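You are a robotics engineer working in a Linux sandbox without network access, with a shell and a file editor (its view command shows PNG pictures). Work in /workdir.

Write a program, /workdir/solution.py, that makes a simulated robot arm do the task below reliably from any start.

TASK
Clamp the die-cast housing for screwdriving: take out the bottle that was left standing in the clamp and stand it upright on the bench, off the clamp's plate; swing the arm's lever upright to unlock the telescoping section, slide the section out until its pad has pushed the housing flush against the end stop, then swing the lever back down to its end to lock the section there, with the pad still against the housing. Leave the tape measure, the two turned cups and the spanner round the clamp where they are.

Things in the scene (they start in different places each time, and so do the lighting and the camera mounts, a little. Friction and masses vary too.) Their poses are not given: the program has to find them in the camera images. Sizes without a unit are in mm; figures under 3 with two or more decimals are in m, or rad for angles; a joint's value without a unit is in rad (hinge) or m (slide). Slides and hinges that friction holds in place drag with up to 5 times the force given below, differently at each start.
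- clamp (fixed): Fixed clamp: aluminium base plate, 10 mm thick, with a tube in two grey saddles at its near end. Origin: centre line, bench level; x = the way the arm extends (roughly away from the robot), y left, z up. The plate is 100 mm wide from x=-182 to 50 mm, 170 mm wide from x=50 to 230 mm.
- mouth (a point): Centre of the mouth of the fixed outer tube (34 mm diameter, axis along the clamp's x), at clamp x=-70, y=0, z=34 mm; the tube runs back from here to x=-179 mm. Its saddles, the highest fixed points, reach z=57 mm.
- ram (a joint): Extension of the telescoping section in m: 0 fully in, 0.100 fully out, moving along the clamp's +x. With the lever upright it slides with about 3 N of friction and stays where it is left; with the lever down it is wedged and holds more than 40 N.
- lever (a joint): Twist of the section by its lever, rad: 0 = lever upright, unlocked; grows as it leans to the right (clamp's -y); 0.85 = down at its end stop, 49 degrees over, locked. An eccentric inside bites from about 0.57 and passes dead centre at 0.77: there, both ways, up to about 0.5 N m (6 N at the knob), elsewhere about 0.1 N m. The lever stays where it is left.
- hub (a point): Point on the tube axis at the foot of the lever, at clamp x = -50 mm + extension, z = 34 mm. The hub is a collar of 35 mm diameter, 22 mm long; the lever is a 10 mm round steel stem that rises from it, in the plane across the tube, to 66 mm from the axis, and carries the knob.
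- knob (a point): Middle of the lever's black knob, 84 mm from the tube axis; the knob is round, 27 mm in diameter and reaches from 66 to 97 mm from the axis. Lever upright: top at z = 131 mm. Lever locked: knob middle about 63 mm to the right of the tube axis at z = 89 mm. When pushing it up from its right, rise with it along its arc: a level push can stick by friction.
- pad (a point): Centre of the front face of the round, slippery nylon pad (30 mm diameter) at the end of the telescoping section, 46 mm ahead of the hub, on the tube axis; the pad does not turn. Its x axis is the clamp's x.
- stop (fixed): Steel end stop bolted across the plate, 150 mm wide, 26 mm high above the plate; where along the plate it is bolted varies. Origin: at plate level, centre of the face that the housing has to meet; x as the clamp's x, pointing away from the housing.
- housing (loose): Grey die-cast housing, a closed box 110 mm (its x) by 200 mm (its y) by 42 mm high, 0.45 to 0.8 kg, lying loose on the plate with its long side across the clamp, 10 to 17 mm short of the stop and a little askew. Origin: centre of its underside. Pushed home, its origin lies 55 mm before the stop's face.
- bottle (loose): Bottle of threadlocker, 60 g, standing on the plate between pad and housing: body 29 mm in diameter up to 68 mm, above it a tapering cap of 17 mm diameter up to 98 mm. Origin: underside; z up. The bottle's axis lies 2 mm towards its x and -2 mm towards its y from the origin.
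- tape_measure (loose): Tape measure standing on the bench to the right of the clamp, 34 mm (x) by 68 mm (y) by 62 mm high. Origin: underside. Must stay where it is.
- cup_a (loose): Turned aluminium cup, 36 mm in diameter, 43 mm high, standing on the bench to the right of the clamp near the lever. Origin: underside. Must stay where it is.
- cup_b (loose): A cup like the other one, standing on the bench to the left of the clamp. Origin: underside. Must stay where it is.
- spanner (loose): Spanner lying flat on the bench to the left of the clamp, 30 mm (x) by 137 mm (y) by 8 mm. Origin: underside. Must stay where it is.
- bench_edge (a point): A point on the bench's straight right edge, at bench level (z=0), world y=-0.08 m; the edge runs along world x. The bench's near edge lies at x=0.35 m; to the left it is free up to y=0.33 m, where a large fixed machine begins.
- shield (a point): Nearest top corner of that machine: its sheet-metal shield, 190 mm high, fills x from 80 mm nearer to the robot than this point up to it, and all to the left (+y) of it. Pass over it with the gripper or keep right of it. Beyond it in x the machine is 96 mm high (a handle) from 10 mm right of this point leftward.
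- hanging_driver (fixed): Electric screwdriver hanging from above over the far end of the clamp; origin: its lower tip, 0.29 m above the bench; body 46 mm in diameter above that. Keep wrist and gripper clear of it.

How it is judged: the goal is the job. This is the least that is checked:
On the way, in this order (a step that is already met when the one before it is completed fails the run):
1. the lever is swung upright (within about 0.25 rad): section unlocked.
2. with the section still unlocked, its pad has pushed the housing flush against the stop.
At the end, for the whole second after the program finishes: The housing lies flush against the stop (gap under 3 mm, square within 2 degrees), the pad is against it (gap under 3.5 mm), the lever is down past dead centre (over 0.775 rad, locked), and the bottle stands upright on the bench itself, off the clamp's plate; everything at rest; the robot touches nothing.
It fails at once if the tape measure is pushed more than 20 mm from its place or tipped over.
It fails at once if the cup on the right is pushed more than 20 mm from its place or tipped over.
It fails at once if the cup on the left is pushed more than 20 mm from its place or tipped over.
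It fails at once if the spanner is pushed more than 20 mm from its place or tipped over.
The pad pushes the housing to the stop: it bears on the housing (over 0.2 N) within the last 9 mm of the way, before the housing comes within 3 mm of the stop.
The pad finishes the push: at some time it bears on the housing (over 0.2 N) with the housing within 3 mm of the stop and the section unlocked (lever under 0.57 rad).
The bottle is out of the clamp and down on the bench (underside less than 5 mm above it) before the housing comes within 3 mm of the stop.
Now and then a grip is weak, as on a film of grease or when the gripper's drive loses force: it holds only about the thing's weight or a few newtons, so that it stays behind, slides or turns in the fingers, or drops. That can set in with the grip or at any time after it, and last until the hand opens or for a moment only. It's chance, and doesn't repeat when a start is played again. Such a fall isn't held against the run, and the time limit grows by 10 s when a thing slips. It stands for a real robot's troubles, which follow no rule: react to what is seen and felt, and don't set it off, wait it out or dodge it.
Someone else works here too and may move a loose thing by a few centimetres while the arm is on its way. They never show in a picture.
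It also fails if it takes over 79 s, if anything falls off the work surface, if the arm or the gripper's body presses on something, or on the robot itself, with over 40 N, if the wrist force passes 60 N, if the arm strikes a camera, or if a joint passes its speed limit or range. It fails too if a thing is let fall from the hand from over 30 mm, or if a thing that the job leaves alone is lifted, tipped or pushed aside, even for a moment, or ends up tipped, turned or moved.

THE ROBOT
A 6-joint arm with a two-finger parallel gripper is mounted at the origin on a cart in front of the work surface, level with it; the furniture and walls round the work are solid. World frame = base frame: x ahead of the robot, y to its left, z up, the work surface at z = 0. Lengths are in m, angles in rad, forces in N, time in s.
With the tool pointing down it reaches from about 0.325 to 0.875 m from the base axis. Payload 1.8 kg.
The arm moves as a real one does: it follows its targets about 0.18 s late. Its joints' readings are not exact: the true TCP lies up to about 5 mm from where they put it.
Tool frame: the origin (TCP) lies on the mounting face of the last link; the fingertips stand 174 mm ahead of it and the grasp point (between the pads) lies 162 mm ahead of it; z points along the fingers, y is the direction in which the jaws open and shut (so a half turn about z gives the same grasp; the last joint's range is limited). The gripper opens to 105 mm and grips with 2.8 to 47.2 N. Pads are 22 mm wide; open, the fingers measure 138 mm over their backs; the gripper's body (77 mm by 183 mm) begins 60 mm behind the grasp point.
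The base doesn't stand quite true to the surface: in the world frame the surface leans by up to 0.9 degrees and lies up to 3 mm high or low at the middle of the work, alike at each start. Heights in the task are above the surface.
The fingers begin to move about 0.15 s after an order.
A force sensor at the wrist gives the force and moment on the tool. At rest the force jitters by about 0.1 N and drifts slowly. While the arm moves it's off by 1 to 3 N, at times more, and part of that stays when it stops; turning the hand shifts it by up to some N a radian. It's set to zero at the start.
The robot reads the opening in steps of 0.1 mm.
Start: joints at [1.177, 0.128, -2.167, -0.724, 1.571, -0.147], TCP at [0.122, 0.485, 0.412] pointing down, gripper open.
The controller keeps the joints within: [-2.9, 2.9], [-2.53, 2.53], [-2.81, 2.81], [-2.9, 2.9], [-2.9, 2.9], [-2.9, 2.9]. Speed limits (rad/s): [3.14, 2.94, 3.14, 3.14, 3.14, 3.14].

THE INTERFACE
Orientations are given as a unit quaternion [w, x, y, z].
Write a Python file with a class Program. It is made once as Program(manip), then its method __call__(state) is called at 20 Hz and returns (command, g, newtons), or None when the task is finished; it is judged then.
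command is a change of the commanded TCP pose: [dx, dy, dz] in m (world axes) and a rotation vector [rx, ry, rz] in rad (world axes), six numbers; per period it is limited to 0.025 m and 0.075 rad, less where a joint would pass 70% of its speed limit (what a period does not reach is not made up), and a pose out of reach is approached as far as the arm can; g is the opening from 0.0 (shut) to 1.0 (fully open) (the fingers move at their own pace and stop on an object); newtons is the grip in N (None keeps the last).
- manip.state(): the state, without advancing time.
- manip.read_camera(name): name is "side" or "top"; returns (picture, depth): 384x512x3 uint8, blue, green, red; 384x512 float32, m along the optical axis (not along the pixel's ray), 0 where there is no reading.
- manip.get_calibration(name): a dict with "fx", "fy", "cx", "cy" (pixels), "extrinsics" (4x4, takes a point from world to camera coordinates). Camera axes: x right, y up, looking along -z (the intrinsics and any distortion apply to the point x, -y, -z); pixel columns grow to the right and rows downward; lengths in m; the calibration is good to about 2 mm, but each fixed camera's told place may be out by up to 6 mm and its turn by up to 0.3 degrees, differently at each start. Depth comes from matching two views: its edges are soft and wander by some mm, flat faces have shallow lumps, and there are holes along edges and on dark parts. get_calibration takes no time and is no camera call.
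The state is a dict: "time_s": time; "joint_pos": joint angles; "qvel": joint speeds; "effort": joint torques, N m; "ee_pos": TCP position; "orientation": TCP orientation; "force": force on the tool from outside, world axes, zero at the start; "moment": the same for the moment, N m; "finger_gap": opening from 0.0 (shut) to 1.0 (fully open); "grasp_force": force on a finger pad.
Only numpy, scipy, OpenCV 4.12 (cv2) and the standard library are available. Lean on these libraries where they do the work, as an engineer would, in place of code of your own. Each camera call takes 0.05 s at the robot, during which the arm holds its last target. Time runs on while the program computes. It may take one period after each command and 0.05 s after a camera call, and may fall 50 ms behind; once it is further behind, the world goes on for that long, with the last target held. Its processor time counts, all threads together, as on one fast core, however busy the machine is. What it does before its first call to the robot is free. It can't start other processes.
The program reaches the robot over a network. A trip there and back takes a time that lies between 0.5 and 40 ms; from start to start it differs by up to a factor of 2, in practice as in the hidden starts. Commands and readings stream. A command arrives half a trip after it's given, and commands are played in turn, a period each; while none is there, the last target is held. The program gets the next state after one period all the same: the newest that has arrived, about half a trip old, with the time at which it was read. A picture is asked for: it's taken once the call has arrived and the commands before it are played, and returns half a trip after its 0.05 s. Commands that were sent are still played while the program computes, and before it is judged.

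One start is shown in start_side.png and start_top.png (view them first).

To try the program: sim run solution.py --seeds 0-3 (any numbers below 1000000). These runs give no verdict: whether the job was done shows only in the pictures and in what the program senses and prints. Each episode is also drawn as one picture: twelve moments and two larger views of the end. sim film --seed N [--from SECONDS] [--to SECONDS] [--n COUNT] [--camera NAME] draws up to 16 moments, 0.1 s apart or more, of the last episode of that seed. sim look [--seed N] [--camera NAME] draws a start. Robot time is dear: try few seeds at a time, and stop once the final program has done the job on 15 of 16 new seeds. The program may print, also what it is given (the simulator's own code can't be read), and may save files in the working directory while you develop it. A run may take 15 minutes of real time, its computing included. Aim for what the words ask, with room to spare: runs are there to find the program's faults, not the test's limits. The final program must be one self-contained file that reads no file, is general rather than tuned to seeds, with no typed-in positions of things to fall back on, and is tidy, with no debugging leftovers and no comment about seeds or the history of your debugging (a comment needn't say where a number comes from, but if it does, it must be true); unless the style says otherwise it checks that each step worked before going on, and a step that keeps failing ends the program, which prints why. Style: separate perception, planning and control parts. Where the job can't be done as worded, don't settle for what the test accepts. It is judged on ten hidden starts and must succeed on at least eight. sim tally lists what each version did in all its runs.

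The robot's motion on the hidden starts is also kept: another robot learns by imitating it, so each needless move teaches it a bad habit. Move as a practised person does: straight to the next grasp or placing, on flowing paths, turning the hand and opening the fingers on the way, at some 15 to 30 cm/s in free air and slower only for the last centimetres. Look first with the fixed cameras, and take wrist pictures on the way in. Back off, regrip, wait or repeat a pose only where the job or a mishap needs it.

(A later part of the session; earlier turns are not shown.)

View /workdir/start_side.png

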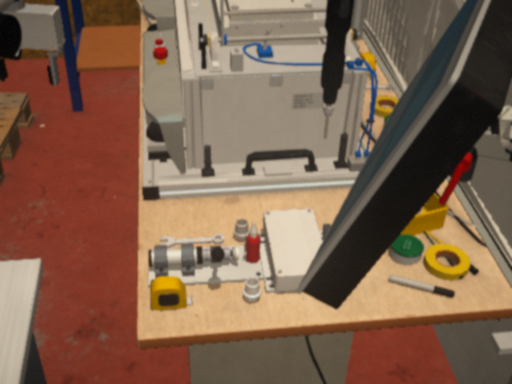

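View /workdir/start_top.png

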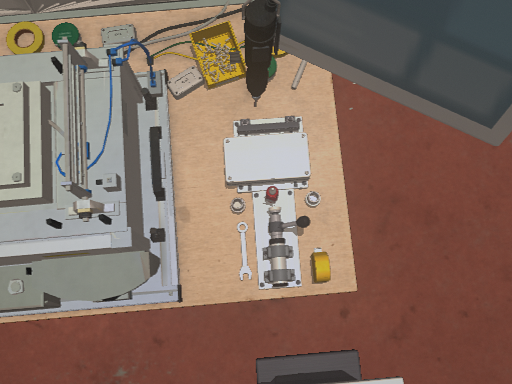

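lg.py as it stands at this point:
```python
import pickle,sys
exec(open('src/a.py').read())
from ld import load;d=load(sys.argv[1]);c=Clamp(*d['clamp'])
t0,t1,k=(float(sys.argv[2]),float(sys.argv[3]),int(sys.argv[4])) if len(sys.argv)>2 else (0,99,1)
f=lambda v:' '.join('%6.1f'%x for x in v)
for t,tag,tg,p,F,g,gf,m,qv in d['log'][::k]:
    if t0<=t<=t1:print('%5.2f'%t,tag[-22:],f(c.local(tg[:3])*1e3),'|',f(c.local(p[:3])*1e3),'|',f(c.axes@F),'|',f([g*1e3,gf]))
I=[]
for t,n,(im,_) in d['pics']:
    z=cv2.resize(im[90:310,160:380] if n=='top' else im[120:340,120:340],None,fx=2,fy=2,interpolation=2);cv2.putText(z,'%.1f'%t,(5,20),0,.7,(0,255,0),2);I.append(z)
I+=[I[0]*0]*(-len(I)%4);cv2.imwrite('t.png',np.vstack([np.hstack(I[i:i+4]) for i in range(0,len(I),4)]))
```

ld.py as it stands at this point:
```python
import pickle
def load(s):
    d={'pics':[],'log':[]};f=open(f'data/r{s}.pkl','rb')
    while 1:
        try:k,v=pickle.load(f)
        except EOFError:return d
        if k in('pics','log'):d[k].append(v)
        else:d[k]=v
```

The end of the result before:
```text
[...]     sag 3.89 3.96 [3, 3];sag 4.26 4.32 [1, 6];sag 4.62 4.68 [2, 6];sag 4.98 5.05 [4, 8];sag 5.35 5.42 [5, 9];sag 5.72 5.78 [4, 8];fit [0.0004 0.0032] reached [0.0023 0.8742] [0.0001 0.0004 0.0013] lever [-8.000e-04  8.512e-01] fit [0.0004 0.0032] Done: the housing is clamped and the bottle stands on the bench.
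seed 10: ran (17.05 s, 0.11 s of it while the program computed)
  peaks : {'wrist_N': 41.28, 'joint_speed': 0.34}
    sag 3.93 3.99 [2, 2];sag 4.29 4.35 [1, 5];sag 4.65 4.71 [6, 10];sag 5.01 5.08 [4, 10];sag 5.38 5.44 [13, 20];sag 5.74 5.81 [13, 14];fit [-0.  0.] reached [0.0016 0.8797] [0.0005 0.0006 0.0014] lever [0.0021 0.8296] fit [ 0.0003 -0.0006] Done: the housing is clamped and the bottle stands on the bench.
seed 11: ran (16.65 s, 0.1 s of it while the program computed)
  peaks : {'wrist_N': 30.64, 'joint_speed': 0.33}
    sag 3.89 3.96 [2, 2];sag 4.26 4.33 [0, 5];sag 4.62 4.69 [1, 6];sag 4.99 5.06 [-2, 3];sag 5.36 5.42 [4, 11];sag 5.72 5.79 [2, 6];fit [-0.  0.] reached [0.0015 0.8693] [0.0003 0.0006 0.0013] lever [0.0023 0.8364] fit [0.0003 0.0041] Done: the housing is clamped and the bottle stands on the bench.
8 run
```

```bash
cd /workdir; python3 lg.py 6 3.5 7.1 2 | tr -s ' '; python3 lg.py 10 3.7 7.6 2 | tr -s ' '; cat > pk.py <<'E'
import sys;from ld import load
exec(open('src/a.py').read())
for s in sys.argv[1:]:
    d=load(s);c=Clamp(*d['clamp']);pk={}
    for t,tag,tg,p,F,*_ in d['log']:
        k=tag.split('/')[-1] if 'wait' not in tag else tag.split('/')[0];n=np.linalg.norm(F)
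        if n>pk.get(k,(0,))[0]:pk[k]=(round(n),round(t,1))
    print(s,pk)
E
python3 pk.py 1 4 5 6 7 8 9 10 11;  python3 lg.py 8 12.6 16 2 | tr -s ' '; python3 lg.py 10 0 0 1
```

View /workdir/t.png

```text
 3.57 close/wait 37.0 24.7 60.0 | 38.0 25.1 62.5 | -1.0 0.4 -1.1 | 58.0 0.0
 3.67 close/wait 37.0 24.7 60.0 | 38.0 25.1 62.4 | -1.0 0.4 -1.0 | 47.7 0.0
 3.77 close/wait 37.0 24.7 60.0 | 37.8 25.1 62.0 | -1.1 0.4 -0.8 | 29.6 0.0
 3.93 move_bottl/follow 37.0 24.8 65.2 | 38.0 25.1 61.9 | 0.8 0.1 -2.9 | 28.5 15.0
 4.03 settle/wait 36.9 25.2 70.5 | 37.9 25.0 61.7 | 0.8 0.2 -3.8 | 28.7 4.7
 4.13 settle/wait 36.9 25.2 70.5 | 37.2 24.9 61.9 | 0.6 0.2 -4.8 | 28.7 4.7
 4.23 settle/wait 36.9 25.2 70.5 | 36.5 24.7 65.4 | 0.8 0.2 -4.2 | 28.7 4.6
 4.39 release/wait 37.0 24.8 67.8 | 37.4 24.9 70.5 | 0.5 0.4 -4.2 | 28.7 4.7
 4.49 release/wait 37.0 24.8 67.8 | 37.5 24.9 70.8 | 0.8 0.1 -4.0 | 28.7 4.7
 4.59 recover_bo/rise 37.0 24.8 69.6 | 37.5 24.9 70.8 | 0.8 0.1 -3.8 | 39.1 0.0
 4.69 recover_bo/rise 37.0 24.8 78.3 | 37.5 24.9 70.8 | 0.8 0.2 -3.8 | 54.4 0.0
 4.79 recover_bo/rise 37.0 24.8 94.1 | 37.4 24.9 70.8 | 1.1 0.1 -3.7 | 57.6 0.0
 4.89 recover_bo/rise 37.0 24.8 110.6 | 35.6 24.6 73.6 | 1.1 0.3 -5.1 | 57.9 0.0
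 4.99 recover_bo/rise 37.0 24.8 123.7 | 35.2 24.5 86.4 | 1.3 0.0 -4.3 | 58.0 0.0
 5.09 recover_bo/rise 37.0 24.8 133.3 | 34.6 24.4 102.5 | 1.0 -0.1 -3.6 | 58.0 0.0
 5.19 recover_bo/rise 37.0 24.8 139.3 | 33.4 24.2 116.0 | 0.5 0.2 -3.9 | 58.0 0.0
 5.29 recover_bo/rise 37.0 24.8 141.9 | 33.8 24.3 127.1 | 0.7 0.4 -3.6 | 58.0 0.0
 5.39 rise/wait 37.0 24.8 142.0 | 35.3 24.5 135.5 | 1.0 0.0 -3.6 | 58.0 0.0
 5.56 reach_bott/follow 36.5 23.6 145.7 | 36.5 24.7 141.0 | -0.4 -0.7 -0.0 | 58.0 0.0
 5.66 reach_bott/follow 36.3 23.2 133.5 | 36.3 24.7 141.5 | -0.1 -0.4 -0.5 | 58.0 0.0
 5.82 reach_bott/follow 36.3 23.2 114.5 | 36.8 24.8 142.8 | -0.5 -0.1 0.1 | 58.0 0.0
 5.92 reach_bott/follow 36.3 23.2 96.8 | 40.4 25.2 141.5 | 0.1 -0.1 1.4 | 58.0 0.0
 6.02 reach_bott/follow 36.3 23.2 82.5 | 41.9 24.7 128.4 | -0.1 -0.6 0.7 | 58.0 0.0
 6.12 reach_bott/follow 36.3 23.2 71.7 | 41.0 24.3 109.6 | -0.4 -0.5 0.3 | 58.0 0.0
 6.22 reach_bott/follow 36.3 23.2 64.4 | 40.4 24.1 93.2 | -0.3 0.2 0.5 | 58.0 0.0
 6.32 reach_bott/follow 36.3 23.2 60.6 | 40.1 24.1 80.8 | 0.4 0.3 -0.2 | 58.0 0.0
 6.42 reach_bott/follow 36.3 23.2 60.0 | 39.0 23.9 71.2 | 0.2 0.3 0.2 | 58.0 0.0
 6.52 settle/wait 36.3 23.2 60.0 | 37.8 23.6 65.0 | 0.1 0.0 -0.4 | 58.0 0.0
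 6.62 close/wait 36.3 23.2 60.0 | 37.4 23.5 62.6 | 0.3 -0.1 -0.1 | 58.0 0.0
 6.72 close/wait 36.3 23.2 60.0 | 37.4 23.5 62.3 | 0.2 0.0 0.2 | 58.0 0.0
 6.82 close/wait 36.3 23.2 60.0 | 37.4 23.4 62.3 | 0.4 -0.1 0.2 | 47.7 0.0
 6.92 close/wait 36.3 23.2 60.0 | 37.2 23.4 61.9 | 0.1 1.1 0.5 | 29.6 0.1
 7.08 move_bottl/follow 36.3 23.3 65.2 | 37.3 23.4 61.8 | 0.0 0.0 0.5 | 28.5 15.0
 3.78 close/wait 40.3 12.7 60.0 | 41.3 13.2 62.4 | 0.1 0.3 0.7 | 47.7 0.0
 3.88 close/wait 40.3 12.7 60.0 | 41.1 13.1 62.0 | -0.3 0.8 0.8 | 29.6 0.0
 4.04 move_bottl/follow 40.3 12.8 65.2 | 41.3 13.0 61.9 | 0.0 0.0 0.6 | 28.5 15.0
 4.14 move_bottl/follow 39.6 16.8 74.0 | 41.2 13.0 61.8 | 0.9 0.2 -4.1 | 28.7 6.8
 4.24 move_bottl/follow 31.2 27.1 74.0 | 40.4 12.8 61.9 | 0.6 0.4 -4.8 | 28.7 6.7
 4.40 move_bottl/follow 19.4 34.2 74.0 | 38.3 15.2 70.1 | -0.1 0.4 0.8 | 28.7 6.7
 4.50 move_bottl/follow 7.4 40.8 74.0 | 33.0 19.9 71.6 | -0.4 -0.2 0.6 | 28.7 6.6
 4.60 move_bottl/follow -4.3 48.1 74.0 | 22.4 25.4 69.6 | 0.8 -0.7 0.0 | 28.7 6.6
 4.76 move_bottl/follow -15.0 56.7 74.0 | 5.4 35.9 69.8 | -1.1 0.9 0.7 | 28.6 6.6
 4.86 move_bottl/follow -24.4 66.8 74.0 | -2.4 41.3 70.2 | 0.1 0.4 1.1 | 28.6 6.6
 4.96 move_bottl/follow -32.1 78.1 74.0 | -11.1 48.2 70.2 | 0.2 0.1 0.6 | 28.6 6.6
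 5.12 move_bottl/follow -37.9 90.6 74.0 | -25.1 63.8 70.2 | -1.1 0.4 -0.5 | 28.6 6.6
 5.22 move_bottl/follow -42.1 103.7 74.0 | -30.2 71.4 70.3 | -0.4 -0.7 0.4 | 28.6 6.6
 5.33 move_bottl/follow -44.7 117.2 74.0 | -35.2 80.9 70.3 | 0.8 -0.5 0.2 | 28.6 6.6
 5.49 move_bottl/follow -46.0 129.6 74.0 | -43.2 100.0 71.6 | 0.4 1.6 1.5 | 28.6 6.6
 5.59 move_bottl/follow -46.4 139.2 71.2 | -44.5 109.1 73.2 | 0.0 0.9 2.0 | 28.6 6.6
 5.69 move_bottl/follow -46.5 141.4 62.1 | -44.8 119.1 74.9 | 0.2 0.7 2.0 | 28.6 6.6
 5.86 move_bottl/follow -46.5 141.7 56.2 | -46.5 131.0 67.9 | 0.4 0.1 -0.3 | 28.6 6.7
 5.96 move_bottl/follow -46.5 141.8 54.0 | -47.6 133.8 61.5 | -0.2 -0.2 -0.7 | 28.6 6.7
 6.06 move_bottl/touch_down -46.5 141.8 52.6 | -46.5 137.1 58.0 | -0.6 -0.3 1.4 | 28.6 6.7
 6.16 move_bottl/touch_down -46.5 141.8 51.2 | -46.6 139.3 55.0 | -0.3 -0.7 0.6 | 28.7 6.7
 6.26 move_bottl/touch_down -46.5 141.8 49.8 | -46.6 140.7 53.6 | -0.3 -0.6 0.7 | 28.7 6.7
 6.36 move_bottl/touch_down -46.5 141.8 48.4 | -46.4 141.6 52.6 | -0.3 -0.4 0.7 | 28.7 6.7
 6.46 move_bottl/touch_down -46.5 141.8 47.0 | -46.4 142.1 51.4 | -0.5 -0.5 1.3 | 28.7 6.7
 6.56 move_bottl/touch_down -46.5 141.8 45.6 | -46.4 142.3 49.9 | -0.3 -0.0 0.8 | 28.5 6.6
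 6.66 release/wait -46.3 142.4 49.3 | -45.8 142.7 49.1 | -0.9 0.2 5.7 | 25.7 14.2
 6.76 release/wait -46.3 142.4 49.3 | -45.4 142.9 48.9 | -1.0 -0.3 5.8 | 25.6 14.0
 6.86 grasp/follow -46.3 142.4 51.0 | -45.5 142.8 48.7 | 0.0 0.0 0.0 | 36.1 0.0
 6.96 grasp/follow -46.3 142.4 59.8 | -45.6 142.7 48.6 | 0.7 0.2 0.7 | 52.8 0.0
 7.06 grasp/follow -46.3 142.4 75.5 | -46.9 142.1 48.3 | 0.7 -0.1 -0.5 | 57.4 0.0
 7.16 grasp/follow -46.3 142.4 98.3 | -47.0 142.4 55.4 | 0.5 -0.4 -1.2 | 57.9 0.0
 7.26 grasp/follow -46.3 142.4 126.3 | -46.6 143.2 70.5 | 1.1 -0.9 -0.5 | 58.0 0.0
 7.36 grasp/follow -45.5 125.2 143.3 | -47.4 143.0 90.5 | 0.1 -0.5 -0.5 | 58.0 0.0
 7.46 grasp/follow -44.2 97.5 147.1 | -47.7 142.8 115.8 | 0.6 1.0 0.1 | 58.0 0.0
 7.56 grasp/follow -42.9 69.6 148.5 | -44.1 136.2 140.7 | 0.4 1.4 2.3 | 58.0 0.0
1 {'follow': (5, 4.1), 'settle': (2, 3.2), 'close': (3, 8.7), 'touch_down': (1, 6.1), 'release': (32, 14.3), 'unlock': (17, 9.7), 'push': (31, 12.0), 'lock': (39, 12.2), 'rise': (1, 15.1), '': (0, 15.2)}
4 {'follow': (5, 4.2), 'settle': (3, 3.4), 'close': (5, 9.3), 'touch_down': (2, 6.0), 'release': (30, 14.9), 'unlock': (21, 10.3), 'push': (26, 12.7), 'lock': (33, 12.8), 'rise': (1, 15.4), '': (1, 15.7)}
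5 {'follow': (4, 4.1), 'settle': (1, 3.3), 'close': (9, 8.9), 'touch_down': (2, 6.2), 'release': (33, 14.9), 'unlock': (22, 9.8), 'push': (36, 12.4), 'lock': (41, 12.5), 'rise': (1, 15.5), '': (0, 15.8)}
6 {'follow': (4, 7.3), 'settle': (5, 4.1), 'close': (3, 12.1), 'release': (32, 17.5), 'rise': (5, 4.9), 'touch_down': (1, 9.4), 'unlock': (8, 12.8), 'push': (34, 15.0), 'lock': (41, 15.5), '': (1, 18.3)}
7 {'follow': (5, 4.1), 'settle': (2, 3.3), 'close': (10, 9.1), 'touch_down': (1, 6.4), 'release': (31, 15.2), 'unlock': (16, 9.7), 'push': (37, 12.9), 'lock': (41, 13.0), 'rise': (1, 16.0), '': (1, 16.0)}
8 {'follow': (5, 4.1), 'settle': (2, 3.3), 'close': (11, 9.3), 'touch_down': (1, 6.3), 'release': (32, 15.3), 'unlock': (13, 9.9), 'push': (37, 13.0), 'lock': (42, 13.2), 'rise': (1, 15.8), '': (1, 16.1)}
9 {'follow': (4, 4.2), 'settle': (3, 3.4), 'close': (5, 8.8), 'touch_down': (1, 6.1), 'release': (30, 14.4), 'unlock': (16, 9.3), 'push': (25, 12.1), 'lock': (34, 12.3), 'rise': (1, 15.1), '': (1, 15.2)}
10 {'follow': (5, 4.2), 'settle': (1, 3.4), 'close': (4, 9.3), 'touch_down': (2, 6.1), 'release': (33, 14.8), 'unlock': (7, 10.4), 'push': (34, 12.1), 'lock': (41, 12.6), 'rise': (1, 15.4), '': (1, 15.6)}
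11 {'follow': (4, 4.2), 'settle': (2, 3.4), 'close': (5, 9.0), 'touch_down': (1, 6.0), 'release': (31, 14.4), 'unlock': (16, 9.5), 'push': (21, 12.2), 'lock': (29, 12.4), 'rise': (1, 15.0), '': (0, 15.2)}
12.63 clamp_hous/push 50.8 0.6 121.4 | 40.6 1.0 116.4 | -12.9 -24.6 -1.1 | 25.4 42.0
12.73 clamp_hous/push 52.0 0.6 121.4 | 41.8 1.0 116.4 | -12.6 -24.7 -1.0 | 25.4 42.0
12.83 clamp_hous/push 53.1 0.6 121.4 | 42.9 1.0 116.4 | -12.7 -24.6 -0.9 | 25.4 42.0
12.93 clamp_hous/push 54.0 0.6 121.5 | 43.8 1.1 116.3 | -20.6 -24.9 6.1 | 25.4 42.0
13.03 clamp_hous/lock 45.6 0.6 121.9 | 44.3 1.1 116.2 | -29.1 -25.6 12.7 | 25.4 42.0
13.20 clamp_hous/lock 44.7 0.1 122.7 | 44.0 1.1 116.0 | -24.5 -24.8 19.6 | 25.4 42.0
13.30 clamp_hous/lock 44.4 -2.6 123.1 | 43.3 1.0 116.2 | -11.1 -23.5 7.9 | 25.4 42.0
13.40 clamp_hous/lock 44.7 -8.6 122.6 | 42.6 0.9 116.5 | 1.5 -21.8 -4.5 | 25.4 42.0
13.50 clamp_hous/lock 45.3 -16.2 121.1 | 42.3 0.1 116.6 | 7.3 -10.6 -9.6 | 25.4 42.0
13.60 clamp_hous/lock 46.0 -25.4 118.5 | 42.3 -1.1 116.6 | 7.4 1.5 -8.6 | 25.4 42.0
13.70 clamp_hous/lock 46.4 -35.1 114.7 | 42.7 -6.0 116.3 | 1.1 2.8 -3.2 | 25.4 42.0
13.80 clamp_hous/lock 46.7 -44.2 109.8 | 42.9 -14.5 115.4 | -1.2 5.8 -7.2 | 25.4 42.0
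13.90 clamp_hous/lock 47.1 -50.9 104.2 | 42.5 -24.2 113.7 | 5.5 12.0 -24.4 | 25.4 42.0
14.00 clamp_hous/lock 47.4 -56.1 98.8 | 42.9 -32.9 110.6 | -3.5 10.4 -12.6 | 25.4 42.0
14.10 clamp_hous/lock 47.2 -60.3 94.8 | 43.7 -40.9 106.4 | -18.0 4.2 3.0 | 25.4 42.0
14.20 clamp_hous/lock 46.5 -63.0 92.1 | 44.0 -48.1 101.9 | -23.3 -0.7 9.2 | 25.4 42.0
14.30 clamp_hous/lock 45.9 -64.5 91.0 | 44.0 -53.7 97.6 | -23.1 -2.0 10.1 | 25.4 42.0
14.40 clamp_hous/lock 45.3 -65.6 90.1 | 43.9 -57.3 94.5 | -20.0 -1.0 7.8 | 25.4 42.0
14.50 clamp_hous/lock 44.9 -66.5 89.0 | 43.6 -59.2 92.8 | -16.1 1.6 4.7 | 25.4 42.0
14.60 clamp_hous/lock 44.8 -67.4 87.9 | 43.5 -60.2 91.9 | -13.2 3.7 2.9 | 25.4 42.0
14.70 clamp_hous/lock 44.6 -68.3 86.8 | 43.4 -61.0 91.1 | -11.9 4.2 2.3 | 25.4 42.0
14.80 clamp_hous/lock 44.6 -69.2 85.6 | 43.3 -61.9 90.2 | -11.1 4.3 2.2 | 25.4 42.0
14.90 clamp_hous/lock 44.5 -70.0 84.4 | 43.3 -62.8 89.2 | -11.2 4.0 2.4 | 25.4 42.0
15.00 clamp_hous/lock 44.4 -70.8 83.3 | 43.3 -63.7 88.1 | -11.6 3.7 4.4 | 25.4 42.0
15.10 clamp_hous/lock 44.1 -71.6 82.1 | 43.6 -64.1 87.6 | -17.6 7.2 12.9 | 25.4 42.0
15.20 release/wait 43.7 -64.3 87.4 | 43.8 -64.4 87.3 | -22.0 8.4 19.1 | 25.4 42.0
15.30 release/wait 43.7 -64.3 87.4 | 43.8 -64.4 87.1 | -22.6 8.1 21.6 | 25.4 42.0
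15.40 release/wait 43.7 -64.3 87.4 | 44.0 -64.7 87.1 | -0.4 0.8 0.5 | 34.4 0.0
15.50 recover_le/rise 43.7 -64.3 92.7 | 43.9 -64.9 87.0 | -0.6 0.1 0.3 | 51.7 0.0
15.60 recover_le/rise 43.7 -64.3 104.9 | 43.3 -65.1 86.6 | -0.6 0.1 -0.3 | 57.3 0.0
15.70 recover_le/rise 43.7 -64.3 117.6 | 41.9 -65.1 88.8 | -0.1 -0.4 -0.4 | 57.9 0.0
15.80 recover_le/rise 43.7 -64.3 126.7 | 40.9 -65.2 97.8 | -0.2 -0.7 -0.3 | 58.0 0.0
15.90 recover_le/rise 43.7 -64.3 132.4 | 41.8 -65.2 111.8 | -0.0 -0.8 0.4 | 58.0 0.0
16.00 recover_le/rise 43.7 -64.3 134.6 | 43.8 -65.3 124.7 | -0.2 -0.2 0.2 | 58.0 0.0
 0.00 reach_bott/follow -481.7  313.5  249.4 | -483.2  314.4  249.6 |    0.0    0.0    0.0 |  105.0    0.0
```

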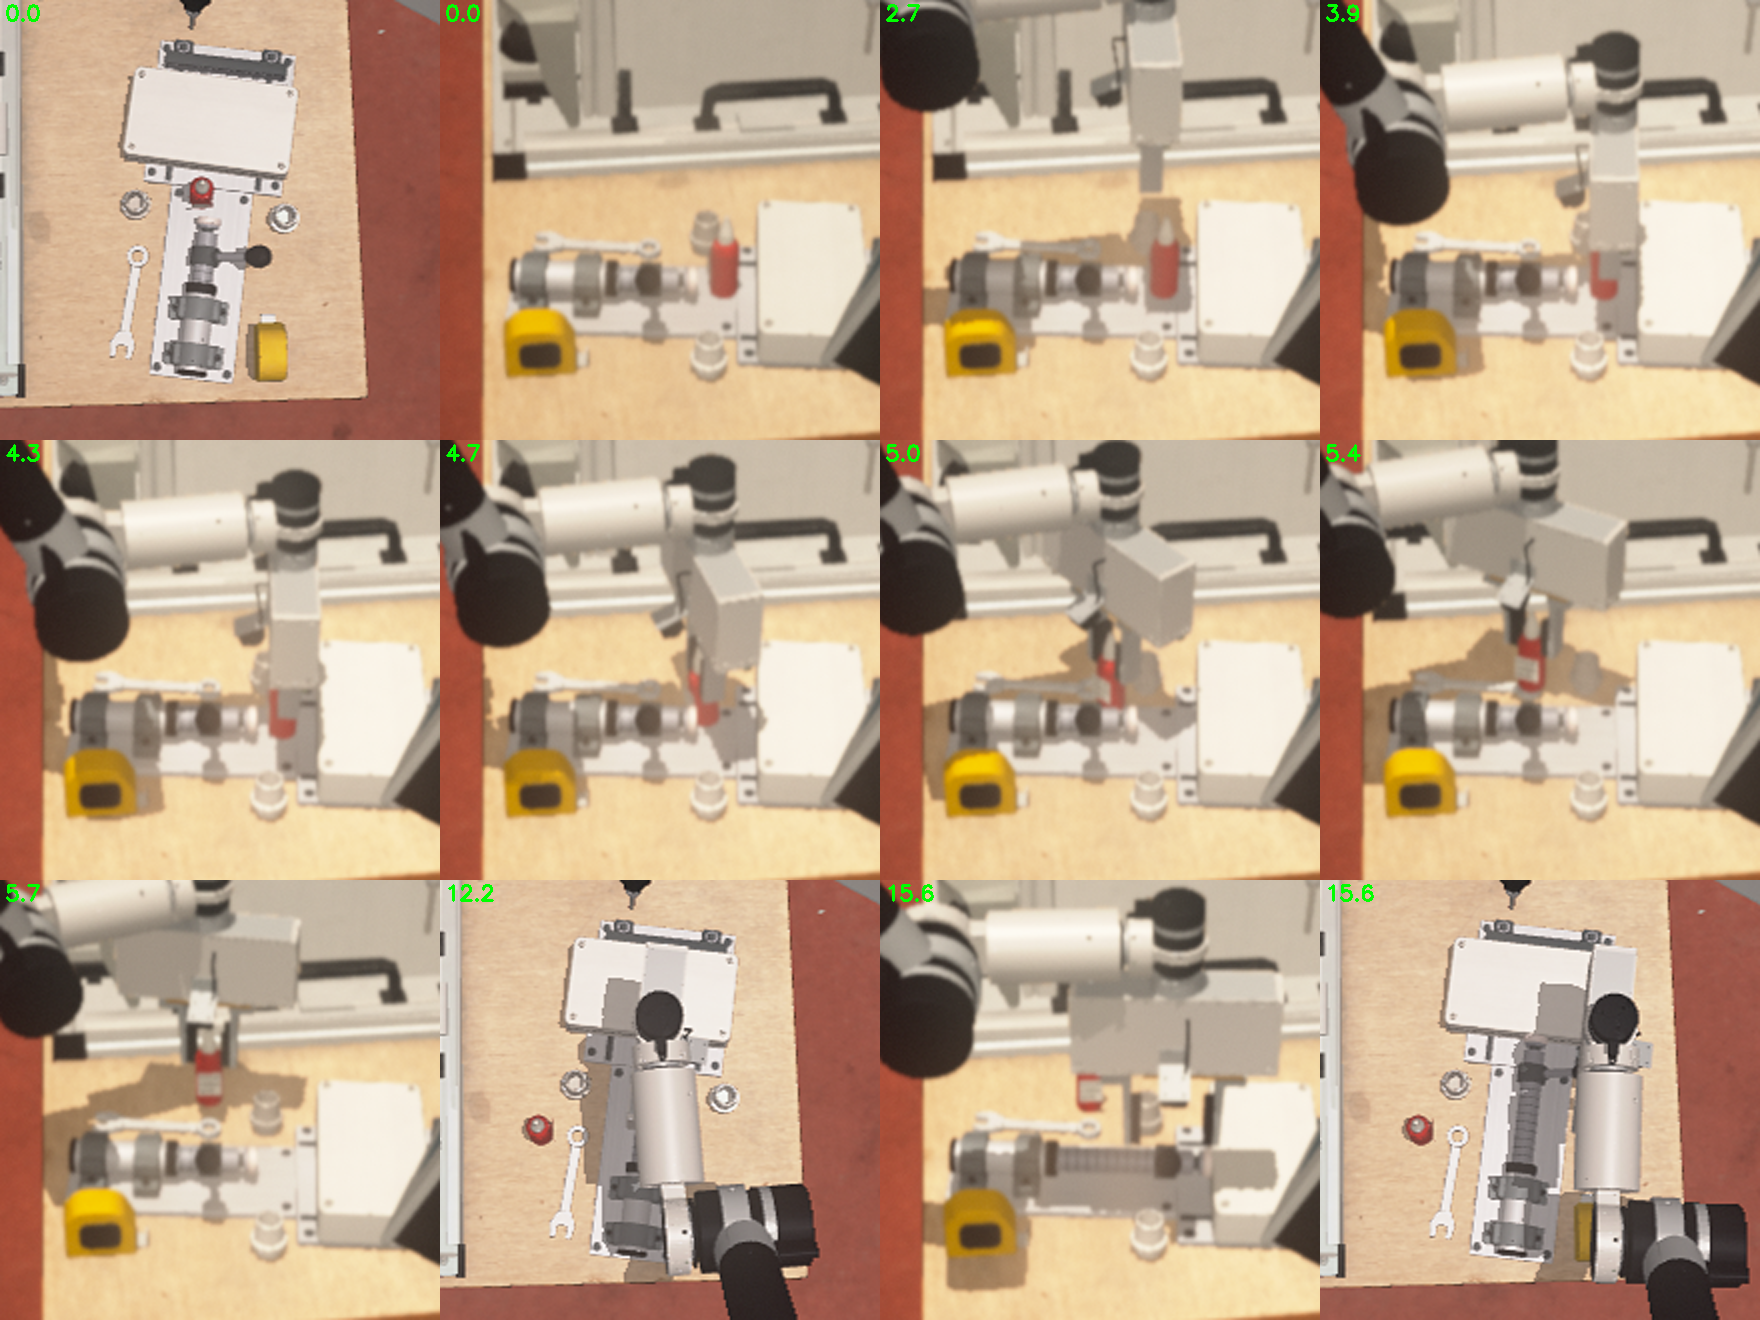

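```bash
cd /workdir; cat > df.py <<'E'
import sys,cv2,numpy as np;from ld import load
I=[]
for s in sys.argv[1:]:
    d=load(s);o=[]
    for n,sl in(('top',np.s_[100:310,175:365]),('side',np.s_[185:325,120:310])):
        P=[r[0][sl] for t,k,r in d['pics'] if k==n];a,b=(p[...,0] for p in (P[0],P[-1]))
        o.append(cv2.resize(np.dstack([b,b,a]),None,fx=2.4,fy=2.4,interpolation=2))
    z=np.vstack(o);cv2.putText(z,s,(5,25),0,.9,(0,255,255),2);I.append(z)
I+=[I[0]*0]*(-len(I)%4);cv2.imwrite('t.png',np.vstack([np.hstack(I[i:i+4]) for i in range(0,len(I),4)]))
E
python3 df.py 0 1 2 3 4 5 6 7 8 9 10 11; python3 lg.py 6 14.8 16.6 2 | tr -s ' '
```

View /workdir/t.png

```text
14.80 clamp_hous/push 47.7 0.7 113.8 | 41.9 2.1 117.9 | -4.7 -23.5 -3.2 | 25.4 42.0
14.90 clamp_hous/push 49.1 0.7 113.7 | 44.0 2.1 117.9 | -5.4 -23.3 -3.0 | 25.4 42.0
15.00 clamp_hous/push 46.9 0.7 114.0 | 44.9 2.2 117.6 | -20.8 -24.9 10.6 | 25.4 42.0
15.17 clamp_hous/lock 46.1 0.4 114.6 | 45.3 2.3 117.6 | -27.5 -25.5 16.2 | 25.4 42.0
15.27 clamp_hous/lock 45.2 -0.1 115.3 | 45.3 2.3 117.6 | -27.6 -25.4 16.5 | 25.4 42.0
15.37 clamp_hous/lock 44.4 -1.1 116.0 | 45.3 2.3 117.6 | -27.5 -25.4 16.5 | 25.4 42.0
15.47 clamp_hous/lock 43.5 -2.4 116.7 | 45.3 2.3 117.6 | -27.7 -25.5 16.4 | 25.4 42.0
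15.57 clamp_hous/lock 42.7 -5.2 117.1 | 45.2 2.1 117.6 | -23.8 -20.6 12.1 | 25.4 42.0
15.67 clamp_hous/lock 42.5 -14.7 116.0 | 44.5 1.5 117.8 | -9.6 -12.9 -1.0 | 25.4 42.0
15.77 clamp_hous/lock 42.8 -24.1 113.4 | 44.0 0.6 117.9 | 1.7 -0.8 -6.3 | 25.4 42.0
15.87 clamp_hous/lock 43.2 -33.1 109.8 | 43.9 -5.1 117.7 | 1.4 2.4 -4.6 | 25.4 42.0
15.97 clamp_hous/lock 43.5 -41.6 105.1 | 43.9 -15.1 116.5 | 1.1 5.4 -5.8 | 25.4 42.0
16.07 clamp_hous/lock 43.9 -48.5 99.6 | 43.1 -24.9 114.4 | 2.1 10.4 -16.7 | 25.4 42.0
16.17 clamp_hous/lock 44.1 -53.5 94.6 | 43.4 -33.2 111.3 | -4.5 8.1 -8.2 | 25.4 42.0
16.27 clamp_hous/lock 44.2 -57.1 90.9 | 44.6 -40.8 107.3 | -10.5 3.3 2.6 | 25.4 42.0
16.37 clamp_hous/lock 43.9 -59.6 88.7 | 45.0 -47.5 102.8 | -17.6 -1.9 10.0 | 25.4 42.0
16.47 clamp_hous/lock 43.5 -61.0 87.8 | 45.0 -52.6 98.9 | -17.9 -3.1 10.4 | 25.4 42.0
16.57 clamp_hous/lock 43.1 -62.1 87.0 | 44.9 -55.8 96.1 | -15.7 -2.4 9.0 | 25.4 42.0
```

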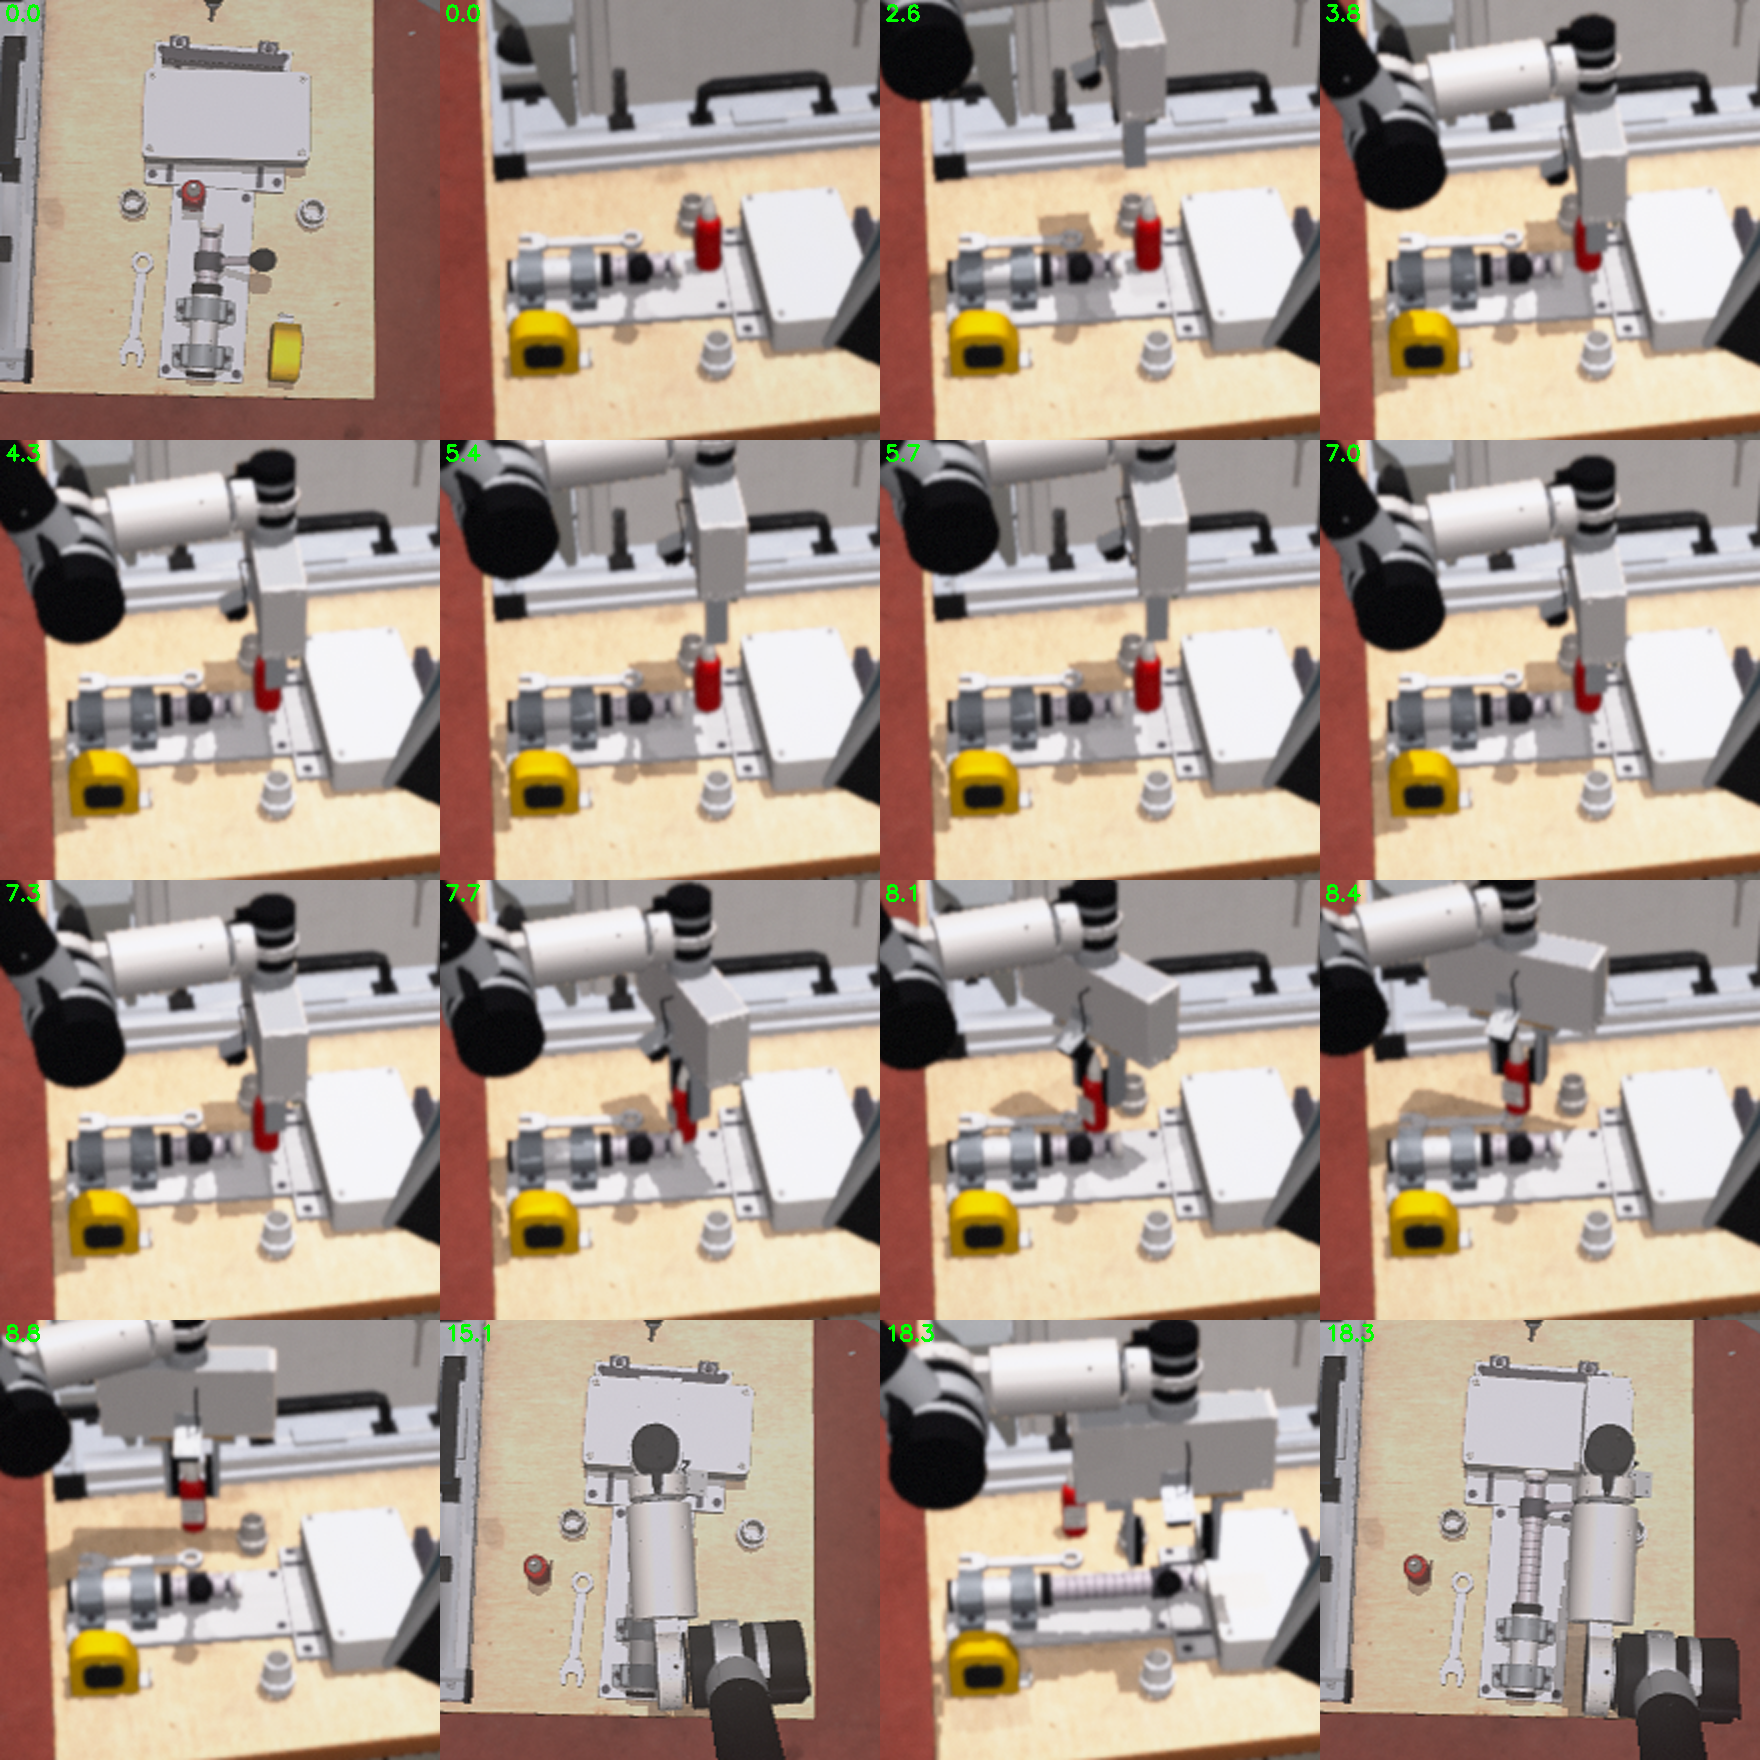

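```bash
cd /workdir; sed -i "s/'t.png'/'d.png'/" df.py; python3 df.py 0 1 2 3 4 5 6 7 8 9 10 11; cat > bo.py <<'E'
exec(open('off.py').read().split('O=[]')[0]);from ld import load
for s in sys.argv[1:]:
    d=load(s);p=Perception(M(d));c=Clamp(*d['clamp']);T=[r[0] for t,k,r in d['pics'] if k=='top'];S=[r[0] for t,k,r in d['pics'] if k=='side']
    p.top.register(T[0]);p.side.register(S[0]);b0=p.find_bottle(p.top,T[0],c);s0=p.find_bottle(p.side,S[0],c);p.match_bottle(S[0],b0)
    rel=[l for l in d['log'] if 'touch' in l[1]][-1][3];b=p.find_bottle(p.top,T[-1],c);b2=p.find_bottle(p.side,S[-1],c)
    print(s,'side-top',(s0-b0)*1e3,'relz %.1f'%(rel[2]*1e3),[None if q is None else (c.axes@(q-rel[:3]))[:2]*1e3 for q in(b,b2)])
E
python3 bo.py 0 1 2 3 4 5 6 7 8 9 10 11
```

View /workdir/d.png

```text
0 side-top [-2.2  0.7  0. ] relz 52.0 [array([ 5.6, -3.8]), None]
1 side-top [0.2 2.8 0. ] relz 52.9 [array([ 3.8, -3.1]), array([ 3.6, -4. ])]
2 side-top [-3.2  0.4  0. ] relz 52.6 [array([ 5.3, -4. ]), None]
3 side-top [-1.7  0.3  0. ] relz 52.6 [array([ 4.8, -4.9]), array([  1. , -15.4])]
4 side-top [0.1 2.3 0. ] relz 48.6 [array([ 4.6, -3.5]), None]
5 side-top [-0.8  5.2  0. ] relz 52.6 [array([ 5.3, -4.3]), array([ 5.7, -7.4])]
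6 side-top [-4.2  0.2  0. ] relz 52.6 [array([ 5. , -4.9]), array([  5. , -10.1])]
7 side-top [-0.9  2.6  0. ] relz 53.1 [array([ 3.4, -7.2]), array([ 4.1, -5.4])]
8 side-top [-0.4  3.5  0. ] relz 51.9 [array([ 3.5, -7.3]), array([ 5.5, -6.4])]
9 side-top [-1.9  1.5  0. ] relz 52.8 [array([ 3.7, -5. ]), array([ 4.7, -3.6])]
10 side-top [-2.   1.4  0. ] relz 49.9 [array([  3.5, -16.8]), None]
11 side-top [-0.3  1.7  0. ] relz 52.6 [array([ 3.8, -5. ]), None]
```

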